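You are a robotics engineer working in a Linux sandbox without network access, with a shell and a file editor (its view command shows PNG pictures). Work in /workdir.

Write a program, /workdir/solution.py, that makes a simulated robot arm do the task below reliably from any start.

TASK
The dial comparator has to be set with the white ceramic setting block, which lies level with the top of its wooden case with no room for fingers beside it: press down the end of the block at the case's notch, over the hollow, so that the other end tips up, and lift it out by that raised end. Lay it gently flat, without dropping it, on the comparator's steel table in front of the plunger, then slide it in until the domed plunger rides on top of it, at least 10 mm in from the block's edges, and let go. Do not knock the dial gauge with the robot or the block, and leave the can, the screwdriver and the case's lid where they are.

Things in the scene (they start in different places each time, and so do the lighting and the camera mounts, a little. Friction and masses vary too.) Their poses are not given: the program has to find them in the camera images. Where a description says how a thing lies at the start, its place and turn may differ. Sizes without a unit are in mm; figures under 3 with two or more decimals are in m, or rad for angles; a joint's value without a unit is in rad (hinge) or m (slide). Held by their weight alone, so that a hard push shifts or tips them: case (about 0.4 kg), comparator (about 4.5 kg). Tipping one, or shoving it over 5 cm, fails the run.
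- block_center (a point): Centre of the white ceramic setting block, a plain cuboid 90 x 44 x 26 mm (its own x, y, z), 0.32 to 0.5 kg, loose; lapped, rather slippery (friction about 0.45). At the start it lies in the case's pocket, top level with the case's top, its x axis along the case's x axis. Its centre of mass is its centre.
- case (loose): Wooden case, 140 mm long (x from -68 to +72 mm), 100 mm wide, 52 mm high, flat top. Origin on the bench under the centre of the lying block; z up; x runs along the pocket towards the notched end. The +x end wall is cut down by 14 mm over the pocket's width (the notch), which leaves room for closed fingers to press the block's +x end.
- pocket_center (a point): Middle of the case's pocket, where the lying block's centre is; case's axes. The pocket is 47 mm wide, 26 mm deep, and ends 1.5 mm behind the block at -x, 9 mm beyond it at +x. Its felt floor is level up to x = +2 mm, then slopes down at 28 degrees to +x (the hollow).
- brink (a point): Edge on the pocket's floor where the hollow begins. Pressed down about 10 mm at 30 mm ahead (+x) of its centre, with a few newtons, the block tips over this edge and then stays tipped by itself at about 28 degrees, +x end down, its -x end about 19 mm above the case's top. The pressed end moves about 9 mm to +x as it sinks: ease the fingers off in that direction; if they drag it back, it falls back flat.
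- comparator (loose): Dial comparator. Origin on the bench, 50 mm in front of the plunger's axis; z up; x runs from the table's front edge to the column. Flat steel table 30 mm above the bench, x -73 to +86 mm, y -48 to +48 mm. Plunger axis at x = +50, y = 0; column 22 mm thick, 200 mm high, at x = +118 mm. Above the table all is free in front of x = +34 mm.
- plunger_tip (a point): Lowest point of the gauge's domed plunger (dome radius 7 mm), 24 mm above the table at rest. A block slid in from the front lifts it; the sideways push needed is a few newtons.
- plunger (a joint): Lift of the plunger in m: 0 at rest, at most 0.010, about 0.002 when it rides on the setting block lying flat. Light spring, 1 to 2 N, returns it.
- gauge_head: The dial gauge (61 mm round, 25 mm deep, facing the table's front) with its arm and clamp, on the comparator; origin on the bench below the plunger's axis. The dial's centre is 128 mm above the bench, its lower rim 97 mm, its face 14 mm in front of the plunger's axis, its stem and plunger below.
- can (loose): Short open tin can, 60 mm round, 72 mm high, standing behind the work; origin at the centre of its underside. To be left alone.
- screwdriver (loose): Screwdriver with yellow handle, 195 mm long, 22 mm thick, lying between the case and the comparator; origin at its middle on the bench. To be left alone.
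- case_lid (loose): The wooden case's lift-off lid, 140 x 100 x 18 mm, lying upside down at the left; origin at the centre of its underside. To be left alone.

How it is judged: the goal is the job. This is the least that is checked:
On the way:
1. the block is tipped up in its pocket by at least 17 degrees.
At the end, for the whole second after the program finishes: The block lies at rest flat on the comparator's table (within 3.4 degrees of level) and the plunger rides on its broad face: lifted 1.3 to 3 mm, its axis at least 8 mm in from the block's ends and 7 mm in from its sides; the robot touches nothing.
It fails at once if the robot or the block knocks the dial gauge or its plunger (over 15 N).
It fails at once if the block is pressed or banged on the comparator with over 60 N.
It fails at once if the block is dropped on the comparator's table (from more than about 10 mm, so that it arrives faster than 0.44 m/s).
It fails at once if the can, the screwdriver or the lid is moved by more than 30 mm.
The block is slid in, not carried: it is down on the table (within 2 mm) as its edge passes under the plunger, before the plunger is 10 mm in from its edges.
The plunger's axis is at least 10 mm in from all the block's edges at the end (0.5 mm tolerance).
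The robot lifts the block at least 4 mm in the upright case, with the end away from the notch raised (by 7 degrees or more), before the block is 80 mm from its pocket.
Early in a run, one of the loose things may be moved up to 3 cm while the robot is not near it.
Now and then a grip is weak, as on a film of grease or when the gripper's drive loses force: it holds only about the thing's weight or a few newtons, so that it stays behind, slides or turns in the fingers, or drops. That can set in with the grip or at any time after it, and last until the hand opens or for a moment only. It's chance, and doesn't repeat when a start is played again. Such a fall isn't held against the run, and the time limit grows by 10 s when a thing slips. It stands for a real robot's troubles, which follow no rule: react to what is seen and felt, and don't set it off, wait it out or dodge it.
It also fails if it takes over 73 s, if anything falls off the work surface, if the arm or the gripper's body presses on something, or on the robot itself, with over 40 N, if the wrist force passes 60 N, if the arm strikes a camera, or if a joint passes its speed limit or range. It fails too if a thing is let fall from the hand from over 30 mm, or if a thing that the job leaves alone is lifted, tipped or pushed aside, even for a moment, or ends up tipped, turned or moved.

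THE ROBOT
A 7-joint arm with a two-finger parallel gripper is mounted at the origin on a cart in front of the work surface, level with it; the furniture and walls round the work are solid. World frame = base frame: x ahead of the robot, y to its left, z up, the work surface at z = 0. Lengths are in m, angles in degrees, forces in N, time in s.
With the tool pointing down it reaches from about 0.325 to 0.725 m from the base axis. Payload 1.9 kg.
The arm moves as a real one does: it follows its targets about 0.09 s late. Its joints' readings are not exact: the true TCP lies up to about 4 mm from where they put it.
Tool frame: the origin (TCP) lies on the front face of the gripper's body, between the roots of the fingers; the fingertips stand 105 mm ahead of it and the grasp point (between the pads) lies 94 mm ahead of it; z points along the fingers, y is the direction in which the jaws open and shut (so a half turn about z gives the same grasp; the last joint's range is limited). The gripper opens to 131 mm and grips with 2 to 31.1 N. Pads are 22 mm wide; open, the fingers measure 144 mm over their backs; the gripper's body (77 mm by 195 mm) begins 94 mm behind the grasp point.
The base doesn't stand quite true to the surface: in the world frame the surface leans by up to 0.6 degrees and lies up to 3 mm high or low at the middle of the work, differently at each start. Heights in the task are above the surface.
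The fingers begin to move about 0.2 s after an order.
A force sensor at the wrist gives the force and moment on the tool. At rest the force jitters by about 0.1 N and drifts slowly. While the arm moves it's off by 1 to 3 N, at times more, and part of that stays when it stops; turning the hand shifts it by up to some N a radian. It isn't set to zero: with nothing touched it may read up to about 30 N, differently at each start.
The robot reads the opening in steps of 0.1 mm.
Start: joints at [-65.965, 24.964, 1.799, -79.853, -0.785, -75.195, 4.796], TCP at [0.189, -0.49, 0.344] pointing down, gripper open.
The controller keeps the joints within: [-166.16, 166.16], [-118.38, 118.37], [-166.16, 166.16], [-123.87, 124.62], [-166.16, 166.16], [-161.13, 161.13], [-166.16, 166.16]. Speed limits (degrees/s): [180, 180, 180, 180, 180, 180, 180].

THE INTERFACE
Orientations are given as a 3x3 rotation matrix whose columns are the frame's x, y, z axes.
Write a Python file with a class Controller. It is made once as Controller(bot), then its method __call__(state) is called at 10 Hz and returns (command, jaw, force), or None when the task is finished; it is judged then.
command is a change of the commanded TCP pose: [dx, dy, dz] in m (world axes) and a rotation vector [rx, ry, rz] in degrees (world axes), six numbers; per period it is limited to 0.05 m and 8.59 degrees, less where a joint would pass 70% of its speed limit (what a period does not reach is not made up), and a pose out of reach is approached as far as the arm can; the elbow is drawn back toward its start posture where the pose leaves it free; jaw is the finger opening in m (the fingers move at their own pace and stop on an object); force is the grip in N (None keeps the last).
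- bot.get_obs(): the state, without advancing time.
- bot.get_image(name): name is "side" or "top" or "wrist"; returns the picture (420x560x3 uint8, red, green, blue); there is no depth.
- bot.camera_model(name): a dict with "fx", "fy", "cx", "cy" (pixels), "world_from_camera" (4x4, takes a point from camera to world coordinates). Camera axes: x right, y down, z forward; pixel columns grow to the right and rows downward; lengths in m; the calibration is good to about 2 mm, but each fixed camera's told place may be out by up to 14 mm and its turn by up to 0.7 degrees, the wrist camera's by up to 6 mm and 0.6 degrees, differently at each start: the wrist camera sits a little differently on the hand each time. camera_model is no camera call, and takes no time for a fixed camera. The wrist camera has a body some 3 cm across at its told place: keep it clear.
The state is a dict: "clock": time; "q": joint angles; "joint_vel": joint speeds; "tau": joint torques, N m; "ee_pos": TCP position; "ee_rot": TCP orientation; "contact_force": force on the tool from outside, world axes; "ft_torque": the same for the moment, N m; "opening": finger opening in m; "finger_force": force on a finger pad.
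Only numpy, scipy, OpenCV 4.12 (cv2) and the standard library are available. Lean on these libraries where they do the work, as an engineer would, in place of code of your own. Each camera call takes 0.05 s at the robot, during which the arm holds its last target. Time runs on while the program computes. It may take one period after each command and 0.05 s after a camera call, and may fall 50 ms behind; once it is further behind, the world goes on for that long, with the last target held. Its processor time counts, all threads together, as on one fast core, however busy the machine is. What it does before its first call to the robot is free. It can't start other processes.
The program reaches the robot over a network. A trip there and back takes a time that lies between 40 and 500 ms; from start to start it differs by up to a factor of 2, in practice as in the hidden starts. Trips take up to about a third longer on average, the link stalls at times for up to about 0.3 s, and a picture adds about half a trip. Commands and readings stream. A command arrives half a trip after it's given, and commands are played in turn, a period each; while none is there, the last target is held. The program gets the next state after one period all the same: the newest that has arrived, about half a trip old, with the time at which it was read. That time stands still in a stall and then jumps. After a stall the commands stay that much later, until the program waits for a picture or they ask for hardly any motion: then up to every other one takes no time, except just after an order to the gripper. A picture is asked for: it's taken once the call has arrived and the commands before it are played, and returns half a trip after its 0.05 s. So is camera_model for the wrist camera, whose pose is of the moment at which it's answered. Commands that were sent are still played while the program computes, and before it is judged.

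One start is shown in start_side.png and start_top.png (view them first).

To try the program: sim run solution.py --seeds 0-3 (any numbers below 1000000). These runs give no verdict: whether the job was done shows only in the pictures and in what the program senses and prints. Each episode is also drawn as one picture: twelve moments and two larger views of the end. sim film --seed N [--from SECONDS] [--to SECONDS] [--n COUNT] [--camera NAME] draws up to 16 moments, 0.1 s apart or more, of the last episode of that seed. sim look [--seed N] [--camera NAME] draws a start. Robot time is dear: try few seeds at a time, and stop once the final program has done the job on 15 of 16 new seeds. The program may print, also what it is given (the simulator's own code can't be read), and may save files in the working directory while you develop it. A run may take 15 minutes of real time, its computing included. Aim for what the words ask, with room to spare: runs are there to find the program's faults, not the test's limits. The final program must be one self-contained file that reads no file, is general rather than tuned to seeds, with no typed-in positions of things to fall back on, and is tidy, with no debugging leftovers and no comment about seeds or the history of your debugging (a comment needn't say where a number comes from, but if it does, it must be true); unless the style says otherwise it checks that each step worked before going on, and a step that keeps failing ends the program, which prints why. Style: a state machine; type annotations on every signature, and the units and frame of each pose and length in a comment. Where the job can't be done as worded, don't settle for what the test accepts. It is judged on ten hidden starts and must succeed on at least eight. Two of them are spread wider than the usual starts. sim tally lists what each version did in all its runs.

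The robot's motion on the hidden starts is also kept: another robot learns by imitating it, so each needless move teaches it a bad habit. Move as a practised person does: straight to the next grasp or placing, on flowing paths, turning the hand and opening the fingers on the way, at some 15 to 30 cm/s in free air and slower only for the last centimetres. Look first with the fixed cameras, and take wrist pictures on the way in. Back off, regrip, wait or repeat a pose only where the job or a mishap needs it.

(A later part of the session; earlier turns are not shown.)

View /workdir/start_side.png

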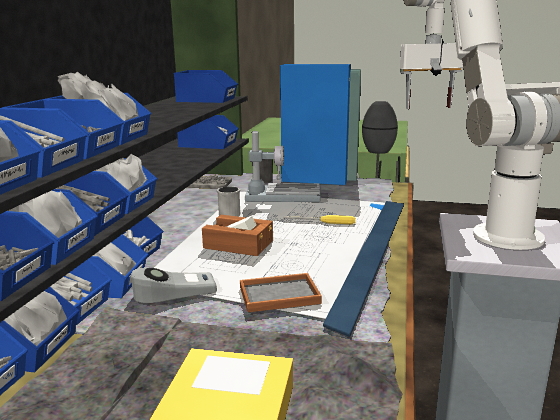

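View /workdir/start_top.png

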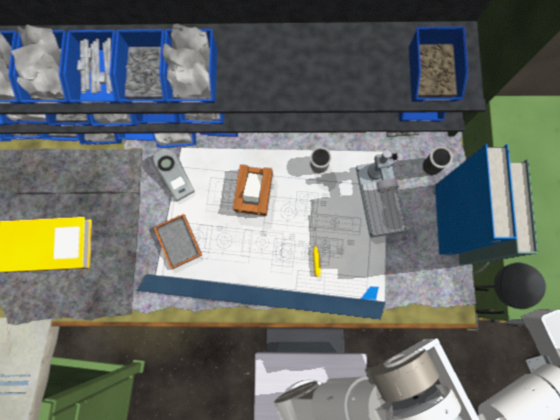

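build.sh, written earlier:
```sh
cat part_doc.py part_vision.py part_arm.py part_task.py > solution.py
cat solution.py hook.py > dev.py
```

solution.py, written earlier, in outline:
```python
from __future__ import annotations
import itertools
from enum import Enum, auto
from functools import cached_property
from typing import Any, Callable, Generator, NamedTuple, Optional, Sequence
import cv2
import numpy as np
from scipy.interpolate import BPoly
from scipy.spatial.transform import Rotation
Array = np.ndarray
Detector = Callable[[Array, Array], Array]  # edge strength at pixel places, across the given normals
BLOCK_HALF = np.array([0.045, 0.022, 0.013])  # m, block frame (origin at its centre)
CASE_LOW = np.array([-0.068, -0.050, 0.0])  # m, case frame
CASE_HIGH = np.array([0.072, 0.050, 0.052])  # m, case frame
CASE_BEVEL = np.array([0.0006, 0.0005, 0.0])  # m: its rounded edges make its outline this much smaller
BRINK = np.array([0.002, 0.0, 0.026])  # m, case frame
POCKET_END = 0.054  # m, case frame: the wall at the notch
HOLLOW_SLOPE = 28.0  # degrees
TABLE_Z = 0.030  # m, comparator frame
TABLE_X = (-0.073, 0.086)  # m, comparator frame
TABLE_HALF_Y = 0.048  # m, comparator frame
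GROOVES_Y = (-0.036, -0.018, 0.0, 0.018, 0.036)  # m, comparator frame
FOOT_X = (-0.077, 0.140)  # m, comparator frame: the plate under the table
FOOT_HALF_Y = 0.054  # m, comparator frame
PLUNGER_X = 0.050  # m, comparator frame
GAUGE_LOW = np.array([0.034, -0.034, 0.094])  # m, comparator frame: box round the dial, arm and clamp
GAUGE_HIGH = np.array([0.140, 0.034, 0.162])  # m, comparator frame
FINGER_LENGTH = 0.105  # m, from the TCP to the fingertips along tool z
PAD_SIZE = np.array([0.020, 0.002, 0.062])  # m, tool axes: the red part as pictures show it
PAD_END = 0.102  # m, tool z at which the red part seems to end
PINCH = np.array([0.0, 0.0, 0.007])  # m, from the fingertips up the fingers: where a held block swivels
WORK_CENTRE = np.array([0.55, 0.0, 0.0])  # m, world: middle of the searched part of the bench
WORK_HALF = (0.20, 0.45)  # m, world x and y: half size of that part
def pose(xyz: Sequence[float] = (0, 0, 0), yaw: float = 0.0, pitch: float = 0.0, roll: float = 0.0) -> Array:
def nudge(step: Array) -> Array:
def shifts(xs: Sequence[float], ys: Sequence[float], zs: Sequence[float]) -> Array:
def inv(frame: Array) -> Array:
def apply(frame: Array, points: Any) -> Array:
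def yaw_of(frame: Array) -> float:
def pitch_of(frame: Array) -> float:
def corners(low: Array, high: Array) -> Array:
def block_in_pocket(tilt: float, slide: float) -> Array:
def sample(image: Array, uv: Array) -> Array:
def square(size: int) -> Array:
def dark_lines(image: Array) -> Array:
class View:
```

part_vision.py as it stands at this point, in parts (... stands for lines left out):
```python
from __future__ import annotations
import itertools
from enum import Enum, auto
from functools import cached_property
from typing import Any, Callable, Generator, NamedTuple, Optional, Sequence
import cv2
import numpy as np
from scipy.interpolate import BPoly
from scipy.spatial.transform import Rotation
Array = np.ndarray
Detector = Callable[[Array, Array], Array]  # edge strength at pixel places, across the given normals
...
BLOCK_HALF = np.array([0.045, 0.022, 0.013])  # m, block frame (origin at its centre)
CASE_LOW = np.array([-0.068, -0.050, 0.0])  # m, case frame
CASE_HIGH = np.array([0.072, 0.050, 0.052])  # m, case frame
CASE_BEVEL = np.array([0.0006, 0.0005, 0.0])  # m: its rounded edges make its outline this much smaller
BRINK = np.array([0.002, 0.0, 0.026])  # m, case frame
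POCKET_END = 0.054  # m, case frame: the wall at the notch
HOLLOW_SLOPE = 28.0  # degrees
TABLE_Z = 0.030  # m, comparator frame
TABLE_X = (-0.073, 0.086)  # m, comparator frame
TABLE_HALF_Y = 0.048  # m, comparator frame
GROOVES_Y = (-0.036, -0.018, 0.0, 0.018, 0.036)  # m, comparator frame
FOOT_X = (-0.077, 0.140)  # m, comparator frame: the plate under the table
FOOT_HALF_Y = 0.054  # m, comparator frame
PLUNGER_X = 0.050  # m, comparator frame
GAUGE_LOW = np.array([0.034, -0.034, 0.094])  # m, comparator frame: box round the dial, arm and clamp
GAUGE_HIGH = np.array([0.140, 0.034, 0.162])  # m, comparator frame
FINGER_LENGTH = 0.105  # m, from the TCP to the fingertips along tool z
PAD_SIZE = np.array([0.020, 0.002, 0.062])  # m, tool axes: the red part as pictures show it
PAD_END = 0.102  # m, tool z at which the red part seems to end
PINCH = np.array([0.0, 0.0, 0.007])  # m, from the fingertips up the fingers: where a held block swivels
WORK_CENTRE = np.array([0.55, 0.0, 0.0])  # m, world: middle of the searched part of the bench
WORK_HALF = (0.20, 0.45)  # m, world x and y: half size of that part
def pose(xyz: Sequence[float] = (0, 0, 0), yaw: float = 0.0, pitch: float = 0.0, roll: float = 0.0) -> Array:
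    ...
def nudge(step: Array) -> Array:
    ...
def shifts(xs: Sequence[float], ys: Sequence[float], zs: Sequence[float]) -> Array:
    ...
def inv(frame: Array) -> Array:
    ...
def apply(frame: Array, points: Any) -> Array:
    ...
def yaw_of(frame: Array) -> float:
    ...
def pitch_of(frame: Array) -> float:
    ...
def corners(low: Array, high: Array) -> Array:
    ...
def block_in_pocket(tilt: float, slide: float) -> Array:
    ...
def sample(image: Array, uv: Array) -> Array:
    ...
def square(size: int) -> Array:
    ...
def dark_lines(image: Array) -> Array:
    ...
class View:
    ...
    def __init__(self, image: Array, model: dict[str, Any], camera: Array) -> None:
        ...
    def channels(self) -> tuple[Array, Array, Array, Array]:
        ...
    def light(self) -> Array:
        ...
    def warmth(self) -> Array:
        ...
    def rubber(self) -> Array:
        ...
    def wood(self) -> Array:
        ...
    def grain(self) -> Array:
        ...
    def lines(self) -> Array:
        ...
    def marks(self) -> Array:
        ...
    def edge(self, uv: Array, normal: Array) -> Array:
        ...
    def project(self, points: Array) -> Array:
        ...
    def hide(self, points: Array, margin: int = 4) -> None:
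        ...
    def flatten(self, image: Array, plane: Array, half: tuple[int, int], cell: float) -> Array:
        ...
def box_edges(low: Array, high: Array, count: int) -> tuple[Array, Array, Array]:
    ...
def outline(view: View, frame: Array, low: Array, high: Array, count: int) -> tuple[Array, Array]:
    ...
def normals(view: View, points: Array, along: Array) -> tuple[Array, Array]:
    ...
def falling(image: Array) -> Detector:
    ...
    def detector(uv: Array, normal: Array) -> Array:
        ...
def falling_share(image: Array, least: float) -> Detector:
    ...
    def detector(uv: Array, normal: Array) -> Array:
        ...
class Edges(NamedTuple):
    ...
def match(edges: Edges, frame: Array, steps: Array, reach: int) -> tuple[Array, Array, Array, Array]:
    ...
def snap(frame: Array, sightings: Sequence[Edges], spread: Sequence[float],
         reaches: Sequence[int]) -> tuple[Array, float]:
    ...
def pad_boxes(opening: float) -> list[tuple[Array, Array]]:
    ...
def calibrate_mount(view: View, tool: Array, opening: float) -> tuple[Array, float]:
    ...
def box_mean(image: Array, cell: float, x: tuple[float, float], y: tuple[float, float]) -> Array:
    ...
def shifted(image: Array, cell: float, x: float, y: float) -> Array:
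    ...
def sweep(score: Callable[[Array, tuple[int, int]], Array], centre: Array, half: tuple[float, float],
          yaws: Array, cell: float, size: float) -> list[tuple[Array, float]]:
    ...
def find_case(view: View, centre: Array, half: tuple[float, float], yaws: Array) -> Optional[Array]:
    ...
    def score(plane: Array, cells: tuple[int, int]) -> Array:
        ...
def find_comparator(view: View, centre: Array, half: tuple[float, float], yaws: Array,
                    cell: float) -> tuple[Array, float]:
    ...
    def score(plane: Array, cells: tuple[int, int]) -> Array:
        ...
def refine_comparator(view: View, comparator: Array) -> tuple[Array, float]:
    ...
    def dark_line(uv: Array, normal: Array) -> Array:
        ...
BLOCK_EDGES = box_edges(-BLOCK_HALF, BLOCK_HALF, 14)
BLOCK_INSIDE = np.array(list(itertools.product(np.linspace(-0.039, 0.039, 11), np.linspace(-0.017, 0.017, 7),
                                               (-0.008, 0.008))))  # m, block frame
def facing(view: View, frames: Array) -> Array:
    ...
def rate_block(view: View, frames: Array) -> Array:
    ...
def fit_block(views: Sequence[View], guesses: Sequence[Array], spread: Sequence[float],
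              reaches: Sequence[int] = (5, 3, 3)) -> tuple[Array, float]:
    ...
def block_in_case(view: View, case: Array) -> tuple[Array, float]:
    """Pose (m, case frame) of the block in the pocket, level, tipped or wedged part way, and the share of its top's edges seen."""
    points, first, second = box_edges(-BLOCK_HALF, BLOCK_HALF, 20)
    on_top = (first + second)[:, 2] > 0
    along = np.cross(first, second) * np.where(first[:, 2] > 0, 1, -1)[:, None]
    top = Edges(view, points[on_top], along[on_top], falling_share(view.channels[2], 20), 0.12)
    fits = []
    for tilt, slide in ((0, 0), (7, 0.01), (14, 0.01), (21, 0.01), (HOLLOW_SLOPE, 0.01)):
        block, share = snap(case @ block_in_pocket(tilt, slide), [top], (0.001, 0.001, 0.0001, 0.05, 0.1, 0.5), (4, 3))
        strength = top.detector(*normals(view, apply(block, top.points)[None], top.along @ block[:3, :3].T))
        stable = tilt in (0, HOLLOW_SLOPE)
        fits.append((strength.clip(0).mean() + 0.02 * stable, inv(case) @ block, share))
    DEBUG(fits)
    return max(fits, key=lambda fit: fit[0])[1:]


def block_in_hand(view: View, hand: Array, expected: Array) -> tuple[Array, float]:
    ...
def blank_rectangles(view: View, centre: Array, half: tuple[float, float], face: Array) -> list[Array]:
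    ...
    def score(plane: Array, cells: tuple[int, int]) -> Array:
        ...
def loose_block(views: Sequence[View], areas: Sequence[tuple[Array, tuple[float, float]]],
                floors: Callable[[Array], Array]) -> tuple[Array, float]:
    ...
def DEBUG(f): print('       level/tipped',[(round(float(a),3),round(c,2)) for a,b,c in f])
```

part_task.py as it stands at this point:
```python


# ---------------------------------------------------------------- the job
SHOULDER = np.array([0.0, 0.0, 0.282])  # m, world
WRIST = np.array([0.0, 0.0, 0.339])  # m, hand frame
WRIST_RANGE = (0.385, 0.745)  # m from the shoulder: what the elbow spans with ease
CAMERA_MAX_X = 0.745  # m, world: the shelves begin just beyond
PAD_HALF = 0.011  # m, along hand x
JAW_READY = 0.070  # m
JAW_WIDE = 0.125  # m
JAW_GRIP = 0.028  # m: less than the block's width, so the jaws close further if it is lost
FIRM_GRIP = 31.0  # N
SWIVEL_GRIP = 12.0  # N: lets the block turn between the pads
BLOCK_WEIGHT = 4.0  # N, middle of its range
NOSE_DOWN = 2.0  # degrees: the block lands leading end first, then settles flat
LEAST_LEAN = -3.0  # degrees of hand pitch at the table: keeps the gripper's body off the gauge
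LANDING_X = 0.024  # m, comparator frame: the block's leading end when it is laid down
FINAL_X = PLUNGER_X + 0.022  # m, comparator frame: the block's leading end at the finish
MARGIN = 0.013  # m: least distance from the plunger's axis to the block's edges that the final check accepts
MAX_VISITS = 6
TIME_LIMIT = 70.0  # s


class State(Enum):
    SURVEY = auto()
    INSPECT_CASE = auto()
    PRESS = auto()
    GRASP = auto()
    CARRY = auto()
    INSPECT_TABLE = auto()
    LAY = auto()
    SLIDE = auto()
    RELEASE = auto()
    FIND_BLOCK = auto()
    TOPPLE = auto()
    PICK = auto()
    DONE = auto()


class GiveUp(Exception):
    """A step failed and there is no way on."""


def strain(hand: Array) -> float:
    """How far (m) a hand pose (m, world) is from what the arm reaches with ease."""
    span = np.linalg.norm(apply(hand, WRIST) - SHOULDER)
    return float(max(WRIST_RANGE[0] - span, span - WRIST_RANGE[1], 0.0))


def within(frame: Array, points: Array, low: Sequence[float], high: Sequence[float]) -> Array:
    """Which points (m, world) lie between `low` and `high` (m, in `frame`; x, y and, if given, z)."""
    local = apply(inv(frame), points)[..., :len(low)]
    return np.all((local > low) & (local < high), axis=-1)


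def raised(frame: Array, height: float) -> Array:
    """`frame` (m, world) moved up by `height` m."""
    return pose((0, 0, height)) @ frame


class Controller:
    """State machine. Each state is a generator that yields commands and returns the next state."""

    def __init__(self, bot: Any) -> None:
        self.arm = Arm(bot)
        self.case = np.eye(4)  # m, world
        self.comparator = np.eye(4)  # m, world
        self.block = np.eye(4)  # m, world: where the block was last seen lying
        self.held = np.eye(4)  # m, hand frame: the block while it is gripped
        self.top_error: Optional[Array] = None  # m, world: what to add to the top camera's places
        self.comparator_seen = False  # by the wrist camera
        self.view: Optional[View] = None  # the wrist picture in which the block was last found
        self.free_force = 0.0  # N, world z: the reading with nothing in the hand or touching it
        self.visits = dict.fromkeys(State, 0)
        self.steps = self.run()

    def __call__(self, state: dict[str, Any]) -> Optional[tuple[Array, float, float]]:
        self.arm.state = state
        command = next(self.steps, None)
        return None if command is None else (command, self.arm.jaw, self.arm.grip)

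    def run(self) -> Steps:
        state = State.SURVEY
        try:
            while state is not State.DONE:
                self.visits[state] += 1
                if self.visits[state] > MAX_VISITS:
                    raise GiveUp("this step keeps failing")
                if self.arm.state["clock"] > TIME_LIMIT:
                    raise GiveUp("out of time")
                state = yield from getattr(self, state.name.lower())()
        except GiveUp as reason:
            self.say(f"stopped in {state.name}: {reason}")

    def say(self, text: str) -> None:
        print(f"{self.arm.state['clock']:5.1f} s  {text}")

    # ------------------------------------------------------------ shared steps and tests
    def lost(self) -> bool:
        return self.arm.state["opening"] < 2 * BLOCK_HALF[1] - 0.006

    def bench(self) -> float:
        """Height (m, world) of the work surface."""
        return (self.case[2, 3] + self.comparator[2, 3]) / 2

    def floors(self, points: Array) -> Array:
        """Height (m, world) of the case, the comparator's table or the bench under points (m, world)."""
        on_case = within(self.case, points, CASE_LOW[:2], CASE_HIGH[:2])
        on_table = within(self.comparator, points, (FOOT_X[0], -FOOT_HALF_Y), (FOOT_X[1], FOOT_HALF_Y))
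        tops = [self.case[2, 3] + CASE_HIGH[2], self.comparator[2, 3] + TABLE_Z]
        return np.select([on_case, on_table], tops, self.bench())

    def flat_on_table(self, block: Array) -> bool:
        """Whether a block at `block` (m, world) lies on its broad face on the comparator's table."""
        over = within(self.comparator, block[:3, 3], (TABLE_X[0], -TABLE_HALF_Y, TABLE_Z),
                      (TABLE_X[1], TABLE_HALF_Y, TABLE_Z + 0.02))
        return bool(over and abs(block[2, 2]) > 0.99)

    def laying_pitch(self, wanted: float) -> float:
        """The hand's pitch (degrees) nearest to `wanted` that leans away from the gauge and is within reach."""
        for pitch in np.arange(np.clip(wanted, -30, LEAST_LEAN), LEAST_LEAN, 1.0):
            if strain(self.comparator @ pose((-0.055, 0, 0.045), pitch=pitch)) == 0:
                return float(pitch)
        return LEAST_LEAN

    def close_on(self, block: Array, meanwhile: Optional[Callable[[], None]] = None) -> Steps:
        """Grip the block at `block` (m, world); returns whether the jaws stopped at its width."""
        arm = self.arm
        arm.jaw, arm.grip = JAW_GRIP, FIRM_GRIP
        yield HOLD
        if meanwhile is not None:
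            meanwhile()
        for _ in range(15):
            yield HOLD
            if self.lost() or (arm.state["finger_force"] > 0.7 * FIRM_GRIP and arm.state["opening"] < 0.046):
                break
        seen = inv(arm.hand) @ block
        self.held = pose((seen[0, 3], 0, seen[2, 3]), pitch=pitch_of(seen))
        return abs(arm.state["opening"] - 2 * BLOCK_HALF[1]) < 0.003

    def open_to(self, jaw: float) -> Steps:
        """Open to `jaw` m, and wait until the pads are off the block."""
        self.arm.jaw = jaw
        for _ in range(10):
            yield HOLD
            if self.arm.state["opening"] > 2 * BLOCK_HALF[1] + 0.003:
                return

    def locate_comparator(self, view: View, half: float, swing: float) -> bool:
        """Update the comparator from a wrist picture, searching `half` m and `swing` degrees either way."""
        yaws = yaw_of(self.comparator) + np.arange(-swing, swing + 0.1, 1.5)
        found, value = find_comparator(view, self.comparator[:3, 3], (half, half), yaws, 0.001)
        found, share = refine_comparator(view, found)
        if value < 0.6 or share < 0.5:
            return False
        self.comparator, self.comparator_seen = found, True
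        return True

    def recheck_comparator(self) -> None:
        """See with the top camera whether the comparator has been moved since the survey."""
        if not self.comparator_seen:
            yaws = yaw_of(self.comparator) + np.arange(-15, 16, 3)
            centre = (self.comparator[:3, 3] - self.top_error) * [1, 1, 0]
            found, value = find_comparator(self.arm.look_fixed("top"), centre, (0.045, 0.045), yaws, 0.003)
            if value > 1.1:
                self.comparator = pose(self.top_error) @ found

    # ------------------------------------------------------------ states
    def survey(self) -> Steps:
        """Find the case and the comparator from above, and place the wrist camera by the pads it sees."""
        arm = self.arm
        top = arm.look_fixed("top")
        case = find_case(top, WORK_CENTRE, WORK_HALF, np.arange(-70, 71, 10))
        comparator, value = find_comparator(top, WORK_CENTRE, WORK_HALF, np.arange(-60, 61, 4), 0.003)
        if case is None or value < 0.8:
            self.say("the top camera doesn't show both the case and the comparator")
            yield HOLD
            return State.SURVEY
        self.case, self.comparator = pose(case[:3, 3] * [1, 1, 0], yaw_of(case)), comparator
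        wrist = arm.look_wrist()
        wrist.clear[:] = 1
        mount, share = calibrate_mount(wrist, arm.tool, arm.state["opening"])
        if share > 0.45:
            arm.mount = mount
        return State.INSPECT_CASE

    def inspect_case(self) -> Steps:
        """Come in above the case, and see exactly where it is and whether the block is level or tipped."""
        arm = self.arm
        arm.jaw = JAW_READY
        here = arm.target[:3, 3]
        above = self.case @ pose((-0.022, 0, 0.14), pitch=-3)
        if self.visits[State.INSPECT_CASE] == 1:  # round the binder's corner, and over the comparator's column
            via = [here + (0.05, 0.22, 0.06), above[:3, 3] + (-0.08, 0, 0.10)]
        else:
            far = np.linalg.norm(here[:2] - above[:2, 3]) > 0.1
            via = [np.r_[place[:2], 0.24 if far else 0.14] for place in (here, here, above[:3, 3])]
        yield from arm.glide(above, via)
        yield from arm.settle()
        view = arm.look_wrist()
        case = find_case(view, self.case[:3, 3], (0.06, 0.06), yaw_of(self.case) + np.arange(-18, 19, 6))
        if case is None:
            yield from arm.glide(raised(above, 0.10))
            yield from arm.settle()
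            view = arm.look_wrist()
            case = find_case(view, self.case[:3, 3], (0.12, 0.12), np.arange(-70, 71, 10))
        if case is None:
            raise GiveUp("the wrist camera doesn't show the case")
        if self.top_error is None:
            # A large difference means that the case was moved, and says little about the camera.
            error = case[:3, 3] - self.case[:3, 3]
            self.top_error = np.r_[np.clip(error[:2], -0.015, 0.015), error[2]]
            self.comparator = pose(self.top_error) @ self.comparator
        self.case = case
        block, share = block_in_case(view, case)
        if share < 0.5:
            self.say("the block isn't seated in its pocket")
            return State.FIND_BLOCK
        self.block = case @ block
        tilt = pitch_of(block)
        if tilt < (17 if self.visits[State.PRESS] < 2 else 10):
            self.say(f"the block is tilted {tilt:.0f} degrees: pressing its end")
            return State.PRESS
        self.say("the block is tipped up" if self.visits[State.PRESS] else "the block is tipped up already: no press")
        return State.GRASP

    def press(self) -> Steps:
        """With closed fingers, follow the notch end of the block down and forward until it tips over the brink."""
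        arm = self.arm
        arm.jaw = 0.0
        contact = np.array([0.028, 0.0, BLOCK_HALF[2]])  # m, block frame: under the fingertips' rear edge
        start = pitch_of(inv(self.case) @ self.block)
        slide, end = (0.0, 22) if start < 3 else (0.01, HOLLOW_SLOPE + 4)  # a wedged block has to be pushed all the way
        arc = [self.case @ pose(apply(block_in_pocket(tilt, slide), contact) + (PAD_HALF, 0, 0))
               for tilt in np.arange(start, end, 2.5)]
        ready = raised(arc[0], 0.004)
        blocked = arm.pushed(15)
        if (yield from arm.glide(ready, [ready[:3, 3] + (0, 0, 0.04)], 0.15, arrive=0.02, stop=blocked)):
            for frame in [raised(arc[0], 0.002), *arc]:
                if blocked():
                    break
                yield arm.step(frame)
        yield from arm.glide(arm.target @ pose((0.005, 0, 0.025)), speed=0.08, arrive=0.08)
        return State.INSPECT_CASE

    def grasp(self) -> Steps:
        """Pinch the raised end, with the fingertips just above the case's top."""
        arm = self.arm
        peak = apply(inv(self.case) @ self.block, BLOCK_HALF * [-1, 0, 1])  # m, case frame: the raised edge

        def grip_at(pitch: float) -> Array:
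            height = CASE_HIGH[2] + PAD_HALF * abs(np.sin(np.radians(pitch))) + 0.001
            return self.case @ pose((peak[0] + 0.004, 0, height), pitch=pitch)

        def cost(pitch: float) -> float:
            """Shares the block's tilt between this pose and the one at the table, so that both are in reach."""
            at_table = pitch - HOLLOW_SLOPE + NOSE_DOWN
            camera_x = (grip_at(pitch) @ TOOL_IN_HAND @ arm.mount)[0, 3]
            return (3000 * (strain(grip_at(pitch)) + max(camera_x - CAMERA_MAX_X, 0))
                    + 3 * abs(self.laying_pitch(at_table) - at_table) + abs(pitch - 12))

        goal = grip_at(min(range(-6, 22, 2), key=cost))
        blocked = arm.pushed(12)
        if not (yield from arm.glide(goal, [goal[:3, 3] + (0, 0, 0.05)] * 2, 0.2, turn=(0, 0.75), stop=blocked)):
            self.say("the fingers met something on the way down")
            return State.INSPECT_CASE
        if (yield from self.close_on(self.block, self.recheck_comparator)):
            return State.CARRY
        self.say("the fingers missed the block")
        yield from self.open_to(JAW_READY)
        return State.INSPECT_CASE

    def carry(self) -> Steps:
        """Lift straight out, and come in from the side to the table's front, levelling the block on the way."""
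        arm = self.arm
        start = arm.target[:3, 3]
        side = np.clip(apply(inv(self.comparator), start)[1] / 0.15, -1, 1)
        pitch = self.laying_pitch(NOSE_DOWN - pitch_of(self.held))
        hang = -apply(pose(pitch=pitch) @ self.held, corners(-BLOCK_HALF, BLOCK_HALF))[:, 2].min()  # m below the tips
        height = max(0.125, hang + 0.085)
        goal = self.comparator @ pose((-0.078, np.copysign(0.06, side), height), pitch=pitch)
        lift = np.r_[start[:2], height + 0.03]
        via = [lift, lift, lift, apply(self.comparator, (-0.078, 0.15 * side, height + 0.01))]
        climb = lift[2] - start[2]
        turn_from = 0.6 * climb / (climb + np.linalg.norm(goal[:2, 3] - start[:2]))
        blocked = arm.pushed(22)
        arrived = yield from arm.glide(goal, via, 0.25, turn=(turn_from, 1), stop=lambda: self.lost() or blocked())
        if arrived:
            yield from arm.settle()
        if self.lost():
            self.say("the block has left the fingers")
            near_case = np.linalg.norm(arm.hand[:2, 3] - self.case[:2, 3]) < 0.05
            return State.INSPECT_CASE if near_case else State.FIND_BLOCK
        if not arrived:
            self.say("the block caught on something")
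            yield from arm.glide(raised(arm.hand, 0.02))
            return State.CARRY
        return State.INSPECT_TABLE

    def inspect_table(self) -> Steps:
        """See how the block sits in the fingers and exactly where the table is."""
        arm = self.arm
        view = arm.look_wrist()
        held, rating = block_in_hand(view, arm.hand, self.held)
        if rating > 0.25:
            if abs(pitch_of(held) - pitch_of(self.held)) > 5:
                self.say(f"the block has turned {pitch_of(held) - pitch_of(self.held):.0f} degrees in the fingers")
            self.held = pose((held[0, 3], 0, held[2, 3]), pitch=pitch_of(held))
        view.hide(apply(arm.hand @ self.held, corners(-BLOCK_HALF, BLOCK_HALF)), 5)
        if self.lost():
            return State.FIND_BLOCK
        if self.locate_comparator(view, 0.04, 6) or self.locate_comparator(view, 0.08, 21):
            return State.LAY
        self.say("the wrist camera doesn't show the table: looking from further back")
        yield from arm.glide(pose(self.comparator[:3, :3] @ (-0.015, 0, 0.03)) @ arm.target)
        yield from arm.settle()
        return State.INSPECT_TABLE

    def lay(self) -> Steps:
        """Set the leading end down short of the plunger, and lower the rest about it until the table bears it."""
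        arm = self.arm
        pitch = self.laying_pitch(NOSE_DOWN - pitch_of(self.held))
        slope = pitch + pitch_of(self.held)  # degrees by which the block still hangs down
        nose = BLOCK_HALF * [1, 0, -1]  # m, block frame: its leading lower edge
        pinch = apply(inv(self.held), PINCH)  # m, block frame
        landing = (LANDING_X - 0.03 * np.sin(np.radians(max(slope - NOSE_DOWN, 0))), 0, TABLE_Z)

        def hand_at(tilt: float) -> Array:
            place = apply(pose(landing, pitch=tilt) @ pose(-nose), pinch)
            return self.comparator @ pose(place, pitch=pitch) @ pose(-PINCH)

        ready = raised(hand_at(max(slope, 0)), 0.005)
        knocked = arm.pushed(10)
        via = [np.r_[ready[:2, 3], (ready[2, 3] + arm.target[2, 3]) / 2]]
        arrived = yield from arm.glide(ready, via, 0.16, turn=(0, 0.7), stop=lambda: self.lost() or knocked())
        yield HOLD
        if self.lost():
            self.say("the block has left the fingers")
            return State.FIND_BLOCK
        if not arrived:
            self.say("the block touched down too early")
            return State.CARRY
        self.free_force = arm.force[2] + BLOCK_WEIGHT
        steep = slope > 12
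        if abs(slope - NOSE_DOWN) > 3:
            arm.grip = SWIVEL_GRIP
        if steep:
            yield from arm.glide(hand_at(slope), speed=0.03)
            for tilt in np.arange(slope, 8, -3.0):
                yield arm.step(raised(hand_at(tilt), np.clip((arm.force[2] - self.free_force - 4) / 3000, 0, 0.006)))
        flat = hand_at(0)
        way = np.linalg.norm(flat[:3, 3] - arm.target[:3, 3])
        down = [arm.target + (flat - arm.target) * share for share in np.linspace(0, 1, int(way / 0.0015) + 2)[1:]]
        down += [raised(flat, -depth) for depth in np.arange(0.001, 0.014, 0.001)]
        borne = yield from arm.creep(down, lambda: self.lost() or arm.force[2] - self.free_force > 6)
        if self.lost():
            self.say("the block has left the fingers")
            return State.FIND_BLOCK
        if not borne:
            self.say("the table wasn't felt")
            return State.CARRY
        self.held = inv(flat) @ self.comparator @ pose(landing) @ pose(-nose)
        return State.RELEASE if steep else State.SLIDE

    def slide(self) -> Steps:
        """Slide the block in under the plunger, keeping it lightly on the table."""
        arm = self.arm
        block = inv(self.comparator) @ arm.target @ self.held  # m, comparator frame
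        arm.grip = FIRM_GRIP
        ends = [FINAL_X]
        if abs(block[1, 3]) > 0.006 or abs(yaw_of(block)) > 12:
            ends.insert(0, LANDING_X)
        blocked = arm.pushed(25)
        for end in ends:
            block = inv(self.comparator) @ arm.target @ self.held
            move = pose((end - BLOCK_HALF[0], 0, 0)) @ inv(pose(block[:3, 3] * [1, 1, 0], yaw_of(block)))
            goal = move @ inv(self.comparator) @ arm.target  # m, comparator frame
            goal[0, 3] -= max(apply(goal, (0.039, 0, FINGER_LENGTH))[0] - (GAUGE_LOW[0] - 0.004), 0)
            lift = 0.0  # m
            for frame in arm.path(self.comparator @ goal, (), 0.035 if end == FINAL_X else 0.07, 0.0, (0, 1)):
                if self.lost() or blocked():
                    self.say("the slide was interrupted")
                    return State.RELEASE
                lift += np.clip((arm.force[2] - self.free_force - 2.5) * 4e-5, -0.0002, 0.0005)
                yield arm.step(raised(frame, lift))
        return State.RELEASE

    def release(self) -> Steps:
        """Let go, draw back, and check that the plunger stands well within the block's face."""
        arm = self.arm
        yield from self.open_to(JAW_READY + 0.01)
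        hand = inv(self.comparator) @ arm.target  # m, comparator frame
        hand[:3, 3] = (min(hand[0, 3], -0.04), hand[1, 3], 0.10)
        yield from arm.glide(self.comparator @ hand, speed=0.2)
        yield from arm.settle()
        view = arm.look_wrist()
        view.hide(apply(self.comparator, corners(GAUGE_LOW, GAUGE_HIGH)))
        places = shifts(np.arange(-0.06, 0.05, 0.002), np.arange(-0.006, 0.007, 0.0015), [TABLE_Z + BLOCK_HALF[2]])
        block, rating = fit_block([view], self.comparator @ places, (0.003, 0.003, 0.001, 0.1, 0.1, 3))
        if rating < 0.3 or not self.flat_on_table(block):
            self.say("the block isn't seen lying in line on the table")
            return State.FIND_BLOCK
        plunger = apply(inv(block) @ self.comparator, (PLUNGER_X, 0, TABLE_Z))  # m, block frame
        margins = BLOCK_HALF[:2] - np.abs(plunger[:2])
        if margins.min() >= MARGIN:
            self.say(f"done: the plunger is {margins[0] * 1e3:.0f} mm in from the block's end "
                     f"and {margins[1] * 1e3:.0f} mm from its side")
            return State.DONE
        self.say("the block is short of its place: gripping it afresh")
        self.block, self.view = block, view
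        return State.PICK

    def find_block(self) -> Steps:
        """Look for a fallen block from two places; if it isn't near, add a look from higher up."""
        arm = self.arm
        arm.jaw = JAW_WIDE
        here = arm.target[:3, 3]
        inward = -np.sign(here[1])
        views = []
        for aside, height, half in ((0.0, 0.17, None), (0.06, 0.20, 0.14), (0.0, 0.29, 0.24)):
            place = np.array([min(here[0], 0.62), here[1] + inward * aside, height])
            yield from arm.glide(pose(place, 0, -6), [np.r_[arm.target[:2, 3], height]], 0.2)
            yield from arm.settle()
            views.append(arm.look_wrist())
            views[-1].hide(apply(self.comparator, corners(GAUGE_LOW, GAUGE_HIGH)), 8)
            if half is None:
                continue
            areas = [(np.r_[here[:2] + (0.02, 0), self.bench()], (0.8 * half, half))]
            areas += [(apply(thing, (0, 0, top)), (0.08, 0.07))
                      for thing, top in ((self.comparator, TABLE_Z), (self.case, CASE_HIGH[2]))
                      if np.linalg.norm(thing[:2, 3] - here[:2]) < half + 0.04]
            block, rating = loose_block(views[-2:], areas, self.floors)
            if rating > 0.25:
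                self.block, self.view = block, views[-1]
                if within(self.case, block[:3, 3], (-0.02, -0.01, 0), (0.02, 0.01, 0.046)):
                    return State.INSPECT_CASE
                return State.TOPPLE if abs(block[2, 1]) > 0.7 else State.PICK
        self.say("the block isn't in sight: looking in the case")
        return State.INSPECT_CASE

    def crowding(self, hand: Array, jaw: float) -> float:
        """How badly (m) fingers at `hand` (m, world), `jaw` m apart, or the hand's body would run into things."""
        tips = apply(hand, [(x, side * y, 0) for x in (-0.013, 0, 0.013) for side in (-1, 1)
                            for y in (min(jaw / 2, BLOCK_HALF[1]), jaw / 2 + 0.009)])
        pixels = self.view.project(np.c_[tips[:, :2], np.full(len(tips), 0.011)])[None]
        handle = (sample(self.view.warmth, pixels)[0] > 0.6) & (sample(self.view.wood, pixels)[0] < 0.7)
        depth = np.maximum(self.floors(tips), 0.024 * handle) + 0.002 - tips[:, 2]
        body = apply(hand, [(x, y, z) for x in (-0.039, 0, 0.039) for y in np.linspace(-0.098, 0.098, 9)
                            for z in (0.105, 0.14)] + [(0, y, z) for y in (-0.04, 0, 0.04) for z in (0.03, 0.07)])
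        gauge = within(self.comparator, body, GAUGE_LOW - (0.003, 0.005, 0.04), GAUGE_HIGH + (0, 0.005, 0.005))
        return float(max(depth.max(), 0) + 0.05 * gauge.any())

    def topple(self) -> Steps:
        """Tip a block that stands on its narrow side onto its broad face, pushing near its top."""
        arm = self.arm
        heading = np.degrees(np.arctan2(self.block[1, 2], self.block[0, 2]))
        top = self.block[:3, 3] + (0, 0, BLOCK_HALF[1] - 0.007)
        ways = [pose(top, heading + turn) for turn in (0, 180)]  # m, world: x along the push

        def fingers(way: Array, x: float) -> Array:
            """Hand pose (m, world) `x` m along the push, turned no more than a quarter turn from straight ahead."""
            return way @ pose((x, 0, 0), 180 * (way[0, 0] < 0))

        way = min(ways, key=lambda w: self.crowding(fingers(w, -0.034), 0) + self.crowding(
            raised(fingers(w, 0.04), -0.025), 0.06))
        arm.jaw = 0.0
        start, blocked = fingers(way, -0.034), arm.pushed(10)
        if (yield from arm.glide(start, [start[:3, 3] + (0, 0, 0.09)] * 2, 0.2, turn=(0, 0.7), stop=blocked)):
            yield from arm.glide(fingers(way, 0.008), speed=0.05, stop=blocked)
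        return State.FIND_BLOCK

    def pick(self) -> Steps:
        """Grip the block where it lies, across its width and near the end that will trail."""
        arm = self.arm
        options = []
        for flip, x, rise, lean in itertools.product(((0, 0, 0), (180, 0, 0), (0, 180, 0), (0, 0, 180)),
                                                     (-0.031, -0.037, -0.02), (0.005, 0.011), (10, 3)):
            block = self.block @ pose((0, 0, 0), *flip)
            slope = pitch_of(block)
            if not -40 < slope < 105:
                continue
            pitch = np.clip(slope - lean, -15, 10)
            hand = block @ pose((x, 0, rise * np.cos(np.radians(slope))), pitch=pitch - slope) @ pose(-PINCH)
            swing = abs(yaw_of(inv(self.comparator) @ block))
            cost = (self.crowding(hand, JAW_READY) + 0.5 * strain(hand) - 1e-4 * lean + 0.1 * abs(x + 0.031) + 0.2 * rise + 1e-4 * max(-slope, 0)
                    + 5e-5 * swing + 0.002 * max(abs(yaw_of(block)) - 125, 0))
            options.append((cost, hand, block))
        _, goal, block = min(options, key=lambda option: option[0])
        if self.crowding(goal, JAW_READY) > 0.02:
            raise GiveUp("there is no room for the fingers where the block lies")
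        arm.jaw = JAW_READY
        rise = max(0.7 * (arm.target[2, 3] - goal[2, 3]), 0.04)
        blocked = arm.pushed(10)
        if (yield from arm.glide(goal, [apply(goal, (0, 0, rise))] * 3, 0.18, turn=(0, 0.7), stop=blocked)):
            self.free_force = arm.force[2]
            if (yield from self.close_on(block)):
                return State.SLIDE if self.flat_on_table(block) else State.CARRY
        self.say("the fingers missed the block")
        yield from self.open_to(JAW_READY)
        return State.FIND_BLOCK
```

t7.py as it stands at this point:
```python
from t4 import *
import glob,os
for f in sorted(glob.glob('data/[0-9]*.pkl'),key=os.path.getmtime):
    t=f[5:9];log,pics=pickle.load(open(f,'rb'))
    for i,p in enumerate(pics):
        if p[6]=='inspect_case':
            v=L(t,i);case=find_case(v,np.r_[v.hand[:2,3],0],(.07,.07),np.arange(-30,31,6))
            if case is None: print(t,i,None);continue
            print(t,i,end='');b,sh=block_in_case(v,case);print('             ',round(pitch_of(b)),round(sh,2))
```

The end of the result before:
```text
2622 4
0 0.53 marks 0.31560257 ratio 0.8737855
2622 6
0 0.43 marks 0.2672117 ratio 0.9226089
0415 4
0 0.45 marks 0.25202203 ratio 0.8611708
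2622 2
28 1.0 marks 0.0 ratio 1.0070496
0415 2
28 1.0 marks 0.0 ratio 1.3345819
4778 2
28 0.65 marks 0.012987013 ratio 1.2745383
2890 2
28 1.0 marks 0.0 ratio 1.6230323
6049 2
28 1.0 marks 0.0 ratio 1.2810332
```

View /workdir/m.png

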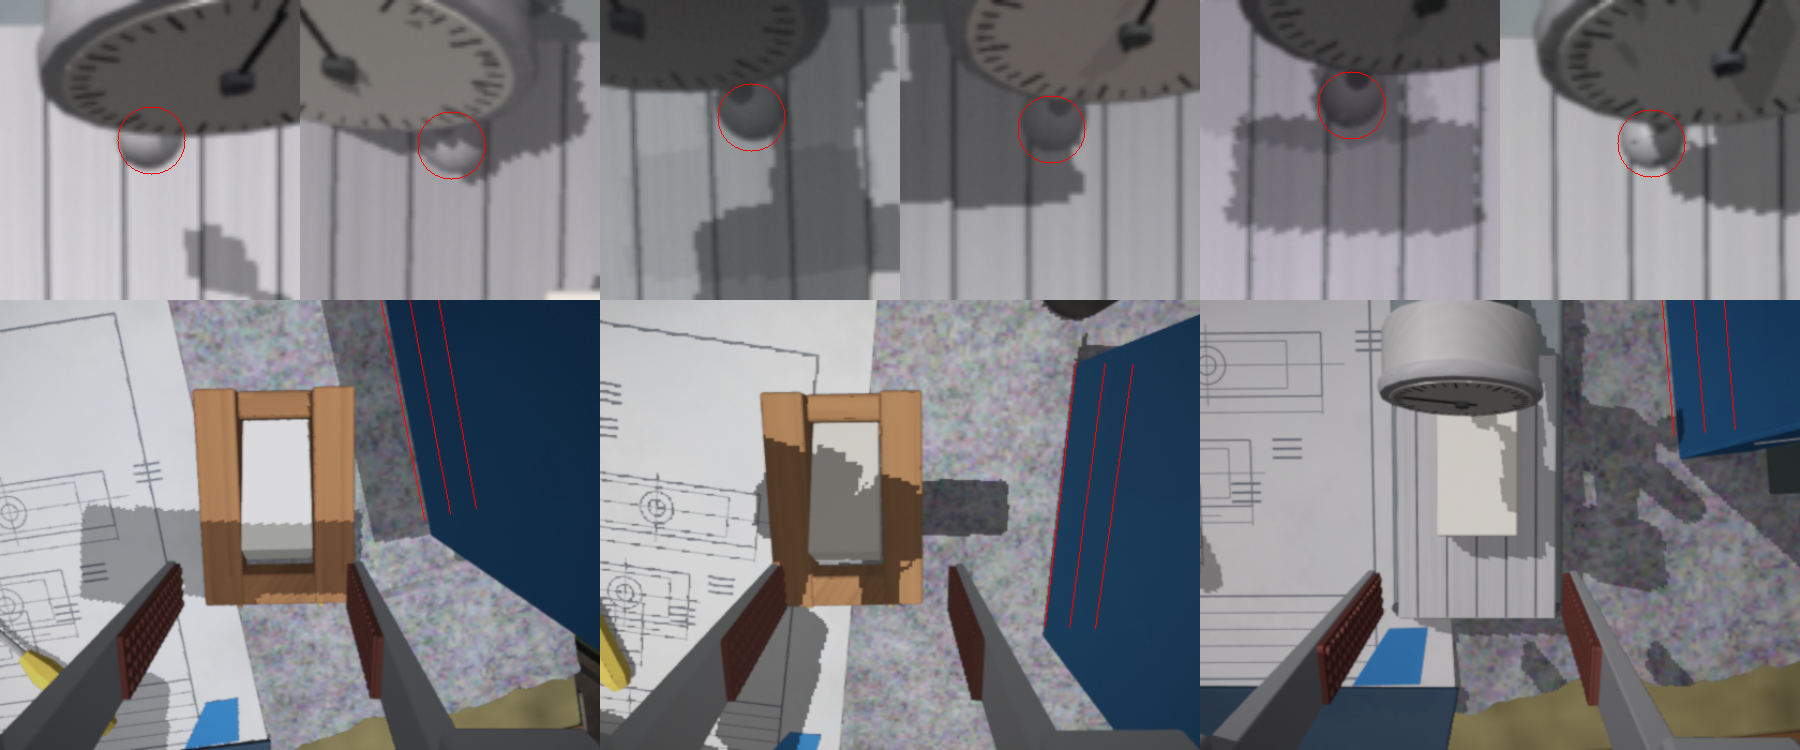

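```bash
cd /workdir; python3 - <<'E'
s=open('part_vision.py').read()
s=s.replace("    DEBUG(fits)\n    return max(fits, key=lambda fit: fit[0])[1:]\n","""    _, block, share = max(fits, key=lambda fit: fit[0])
    face = view.project(apply(case @ block, BLOCK_INSIDE * [1, 0.8, 0] + [0, 0, BLOCK_HALF[2]]))
    speckled = sample(view.marks, face[None]).mean() > 0.12  # that is the felt of an empty pocket
    return block, 0.0 if speckled else share
""")
s=s[:s.index("\ndef DEBUG")]
open('part_vision.py','w').write(s)
s=open('part_task.py').read()
s=s.replace("PAD_HALF =","""BINDER_CORNER = (0.43, -0.378)  # m, world: the tall binder stands at greater x and lesser y than this
BODY = np.array([(x, y, z) for x in (-0.039, 0, 0.039) for y in np.linspace(-0.098, 0.098, 9)
                 for z in (0.105, 0.18)])  # m, hand frame: points on the gripper's body
PAD_HALF =""",1)
s=s.replace("MARGIN = 0.013  # m: least distance from the plunger's axis to the block's edges that the final check accepts","MARGINS = (0.015, 0.012)  # m from the plunger's axis to the block's ends and sides that the final check demands")
s=s.replace("if margins.min() >= MARGIN:","if np.all(margins >= MARGINS):")
s=s.replace("def within(",'''def intrusion(hand: Array) -> float:
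    """How far (m) a hand pose (m, world) must move to the left for the gripper's body to clear the binder."""
    x, y, _ = apply(hand, BODY).T
    return float(np.max(BINDER_CORNER[1] - y, where=x > BINDER_CORNER[0], initial=0.0))


def off_binder(hand: Array) -> Array:
    """The hand pose (m, world) moved just clear of the binder."""
    return pose((0, intrusion(hand), 0)) @ hand


def within(''',1)
s=s.replace("""        above = self.case @ pose((-0.022, 0, 0.14), pitch=-3)
""","""        above = self.case @ pose((-0.022, 0, 0.14), pitch=-3)
        above[1, 3] += intrusion(pose((0.03, -0.02, 0)) @ above)  # allowing for the top camera's error
""")
s=s.replace("yield from arm.glide(above, via)","yield from arm.glide(above, via, turn=(0, 0.85))")
s=s.replace("        if share < 0.5:\n            self.say(\"the block isn't seated","        if share < 0.4:\n            self.say(\"the block isn't seated")
s=s.replace("""        blocked = arm.pushed(12)
""","""        aside = min(intrusion(goal), 0.028)  # m: gripped off centre, the block draws its case clear of the binder
        goal, arm.jaw = goal @ pose((0, aside, 0)), JAW_READY + 2 * aside
        blocked = arm.pushed(12)
""")
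s=s.replace("""    def close_on(""","""    def lane(self) -> float:
        \"\"\"The line (m, comparator y) along which the block is slid: the middle, unless the binder is too near.\"\"\"
        return min(intrusion(self.comparator @ pose((-0.005, 0, 0.045), pitch=-10)), 0.008)

    def close_on(""")
s=s.replace("max(slope - NOSE_DOWN, 0))), 0, TABLE_Z)","max(slope - NOSE_DOWN, 0))), self.lane(), TABLE_Z)")
s=s.replace("abs(block[1, 3]) > 0.006","abs(block[1, 3] - self.lane()) > 0.006").replace("move = pose((end - BLOCK_HALF[0], 0, 0))","move = pose((end - BLOCK_HALF[0], self.lane(), 0))")
s=s.replace("np.arange(-0.006, 0.007, 0.0015), [TABLE_Z + BLOCK_HALF[2]])","self.lane() + np.arange(-0.006, 0.007, 0.0015),\n                        [TABLE_Z + BLOCK_HALF[2]])")
s=s.replace("goal = self.comparator @ pose((-0.078, np.copysign(0.06, side), height), pitch=pitch)","goal = off_binder(self.comparator @ pose((-0.078, np.copysign(0.06, side), height), pitch=pitch))")
s=s.replace("        self.free_force = arm.force[2] + BLOCK_WEIGHT\n","").replace("        knocked = arm.pushed(10)\n","        self.free_force = arm.force[2] + BLOCK_WEIGHT\n        knocked = arm.pushed(10)\n")
s=s.replace("yield arm.step(raised(frame, lift))","yield arm.step(raised(frame, min(lift, 0.004)))")
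s=s.replace("yield from arm.glide(pose(place, 0, -6),","yield from arm.glide(off_binder(pose(place, 0, -6)),")
s=s.replace("""                if within(self.case, block[:3, 3], (-0.02, -0.01, 0), (0.02, 0.01, 0.046)):
""","""                in_pocket = within(self.case, block[:3, 3], (-0.02, -0.01, 0), (0.02, 0.01, 0.046))
                if in_pocket and self.visits[State.INSPECT_CASE] < 4:
""")
a=s.index("        body = apply(hand, [(x");b=s.index("    def topple")
s=s[:a]+'''        parts = apply(hand, [*BODY, *itertools.product([0], (-jaw / 2, jaw / 2), (0.03, 0.07))])
        gauge = within(self.comparator, parts, GAUGE_LOW - (0.003, 0.005, 0.04), GAUGE_HIGH + (0, 0.005, 0.005))
        return float(max(depth.max(), 0) + 0.05 * gauge.any() + intrusion(hand))

'''+s[b:]
s=s.replace('''        tips = apply(hand, [(x, side * y, 0) for x in (-0.013, 0, 0.013) for side in (-1, 1)
                            for y in (min(jaw / 2, BLOCK_HALF[1]), jaw / 2 + 0.009)])''','''        tips = apply(hand, [(x, side * y, 0) for x in (-0.014, 0, 0.014) for side in (-1, 1)
                            for y in np.linspace(min(jaw / 2, BLOCK_HALF[1]), jaw / 2 + 0.011, 3)])''')
a=s.index("        options = []\n");b=s.index("        rise = max(0.7")
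s=s[:a]+'''        options = []
        flips = [self.block @ pose((0, 0, 0), *flip) for flip in ((0, 0, 0), (180, 0, 0), (0, 180, 0), (0, 0, 180))]
        for block, x, rise, lean, jaw in itertools.product([flip for flip in flips if -40 < pitch_of(flip) < 105],
                                                           (-0.031, -0.037, -0.02), (0.005, 0.011), (10, 3),
                                                           (JAW_READY, JAW_NARROW)):
            slope = pitch_of(block)
            turn = np.clip(slope - lean, -15, 10) - slope
            hand = block @ pose((x, 0, rise * np.cos(np.radians(slope))), pitch=turn) @ pose(-PINCH)
            swing = abs(yaw_of(inv(self.comparator) @ block))
            unhandy = (0.1 * abs(x + 0.031) + 0.2 * rise - 1e-4 * lean - 0.02 * jaw + 1e-4 * max(-slope, 0)
                       + 5e-5 * swing + 0.002 * max(abs(yaw_of(block)) - 125, 0))
            options.append((self.crowding(hand, jaw) + 0.5 * strain(hand) + unhandy, hand, block, jaw))
        _, goal, block, arm.jaw = min(options, key=lambda option: option[0])
        if self.crowding(goal, arm.jaw) > 0.02:
            raise GiveUp("there is no room for the fingers where the block lies")
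'''+s[b:]
s=s.replace("JAW_WIDE =","JAW_NARROW = 0.055  # m\nJAW_WIDE =",1)
open('part_task.py','w').write(s)
E
sh build.sh; cat > t9.py <<'E'
from solution import *
import pickle,glob
a=Arm.__new__(Arm);start=pose((.189,-.49,.239),-68.9)
pts=np.vstack([BODY,[(0,y,0) for y in(-.05,.05)],[(.088,.013,.178)]])
def dist(P,lo,hi): return np.linalg.norm(np.maximum(np.maximum(lo-P,P-hi),0),axis=-1).min()
for x in (.40,.45,.5,.6,.68):
  r=[]
  for y in (-.31,-.25,-.15):
    for yaw in (-30,0,30):
        a.target=start;above=pose((x,y,0),yaw)@pose((-.022,0,.14),pitch=-3);above[1,3]+=intrusion(pose((.03,-.02,0))@above)
        p=a.path(above,[start[:3,3]+(.05,.22,.06),above[:3,3]+(-.08,0,.1)],.28,0,(0,.85))
        r.append(round(1e3*min(dist(apply(f,pts),np.array([.44,-.6,0]),np.array([.66,-.382,.36])) for f in p)))
  print(x,r)
# fingers against the gauge when the case is on the left
for cx,cy in ((.62,.1),(.68,.1),(.6,.25),(.5,.1)):
  r=[]
  for kx,ky in ((.42,-.25),(.42,-.12),(.5,-.1),(.6,-.1),(.42,-.05)):
    a.target=start;above=pose((cx,cy,0))@pose((-.022,0,.14),pitch=-3)
    p=a.path(above,[start[:3,3]+(.05,.22,.06),above[:3,3]+(-.08,0,.1)],.28,0,(0,.85))
    r.append(round(1e3*min(min(dist(apply(f,pts)-(kx,ky,0),GAUGE_LOW,GAUGE_HIGH),dist(apply(f,pts)-(kx,ky,0),np.array([.1,-.015,0]),np.array([.135,.015,.2]))) for f in p)))
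  print(cx,cy,r)
for f in glob.glob('data/[0-9]*.pkl'):
    log,_=pickle.load(open(f,'rb'));sl=[l for l in log if l['ph']=='slide']
    if sl and 'comp' in sl[0]: print(f,np.round([l['contact_force'][2]-log[-1]['contact_force'][2] for l in sl]).astype(int))
E
python3 t9.py
```

```text
0.4 [55, 37, 30, 89, 44, 36, 122, 127, 121]
0.45 [38, 24, 24, 51, 34, 24, 116, 119, 99]
0.5 [24, 20, 23, 41, 27, 23, 111, 99, 81]
0.6 [17, 2, 11, 30, 9, 11, 97, 69, 53]
0.68 [8, 0, 2, 19, 0, 2, 77, 52, 35]
0.62 0.1 [134, 69, 75, 109, 28]
0.68 0.1 [120, 55, 64, 97, 16]
0.6 0.25 [170, 117, 157, 230, 85]
0.5 0.1 [176, 99, 111, 164, 50]
data/6133.pkl [ 9 11 11  2  2  2  2  2  2  2  1  0  0 -1 -2 -2]
data/0230.pkl [ 6  8  7 12 15 13 12 10  8  8  8  8  7  7  5]
data/0415.pkl [ 7 13 15 11  9  7  5  5  5  7  6  4  4  4  4  3]
data/6049.pkl [10 13 12 14 17 16 14 13 11  9  7  6  8  6  5]
data/4778.pkl [12 16 15 12 10  9  7  7  6  7  7  5  5  4  4  5]
data/6881.pkl [ 6 12 15 14 12 11  9  8  7  5  8  6  5  5  4  4]
data/9177.pkl [ 7 12 14 11  9  8  7  5  5  5  8  5  5  5  5  4]
data/4531.pkl [ 6  8 11 11  9  8  6  6  5  5  7  7  5  5  4  4]
data/0810.pkl [ 7  3 13 10  8  7  5  5  4  5  8  5  4  4  3  3]
data/2622.pkl [ 6 11 14 12 12  9  8  6  6  4  5  5  5  5  5]
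data/9309.pkl [ 9 12 12 11  9  8  7  6  6  6  9  6  6  5  5  4]
```

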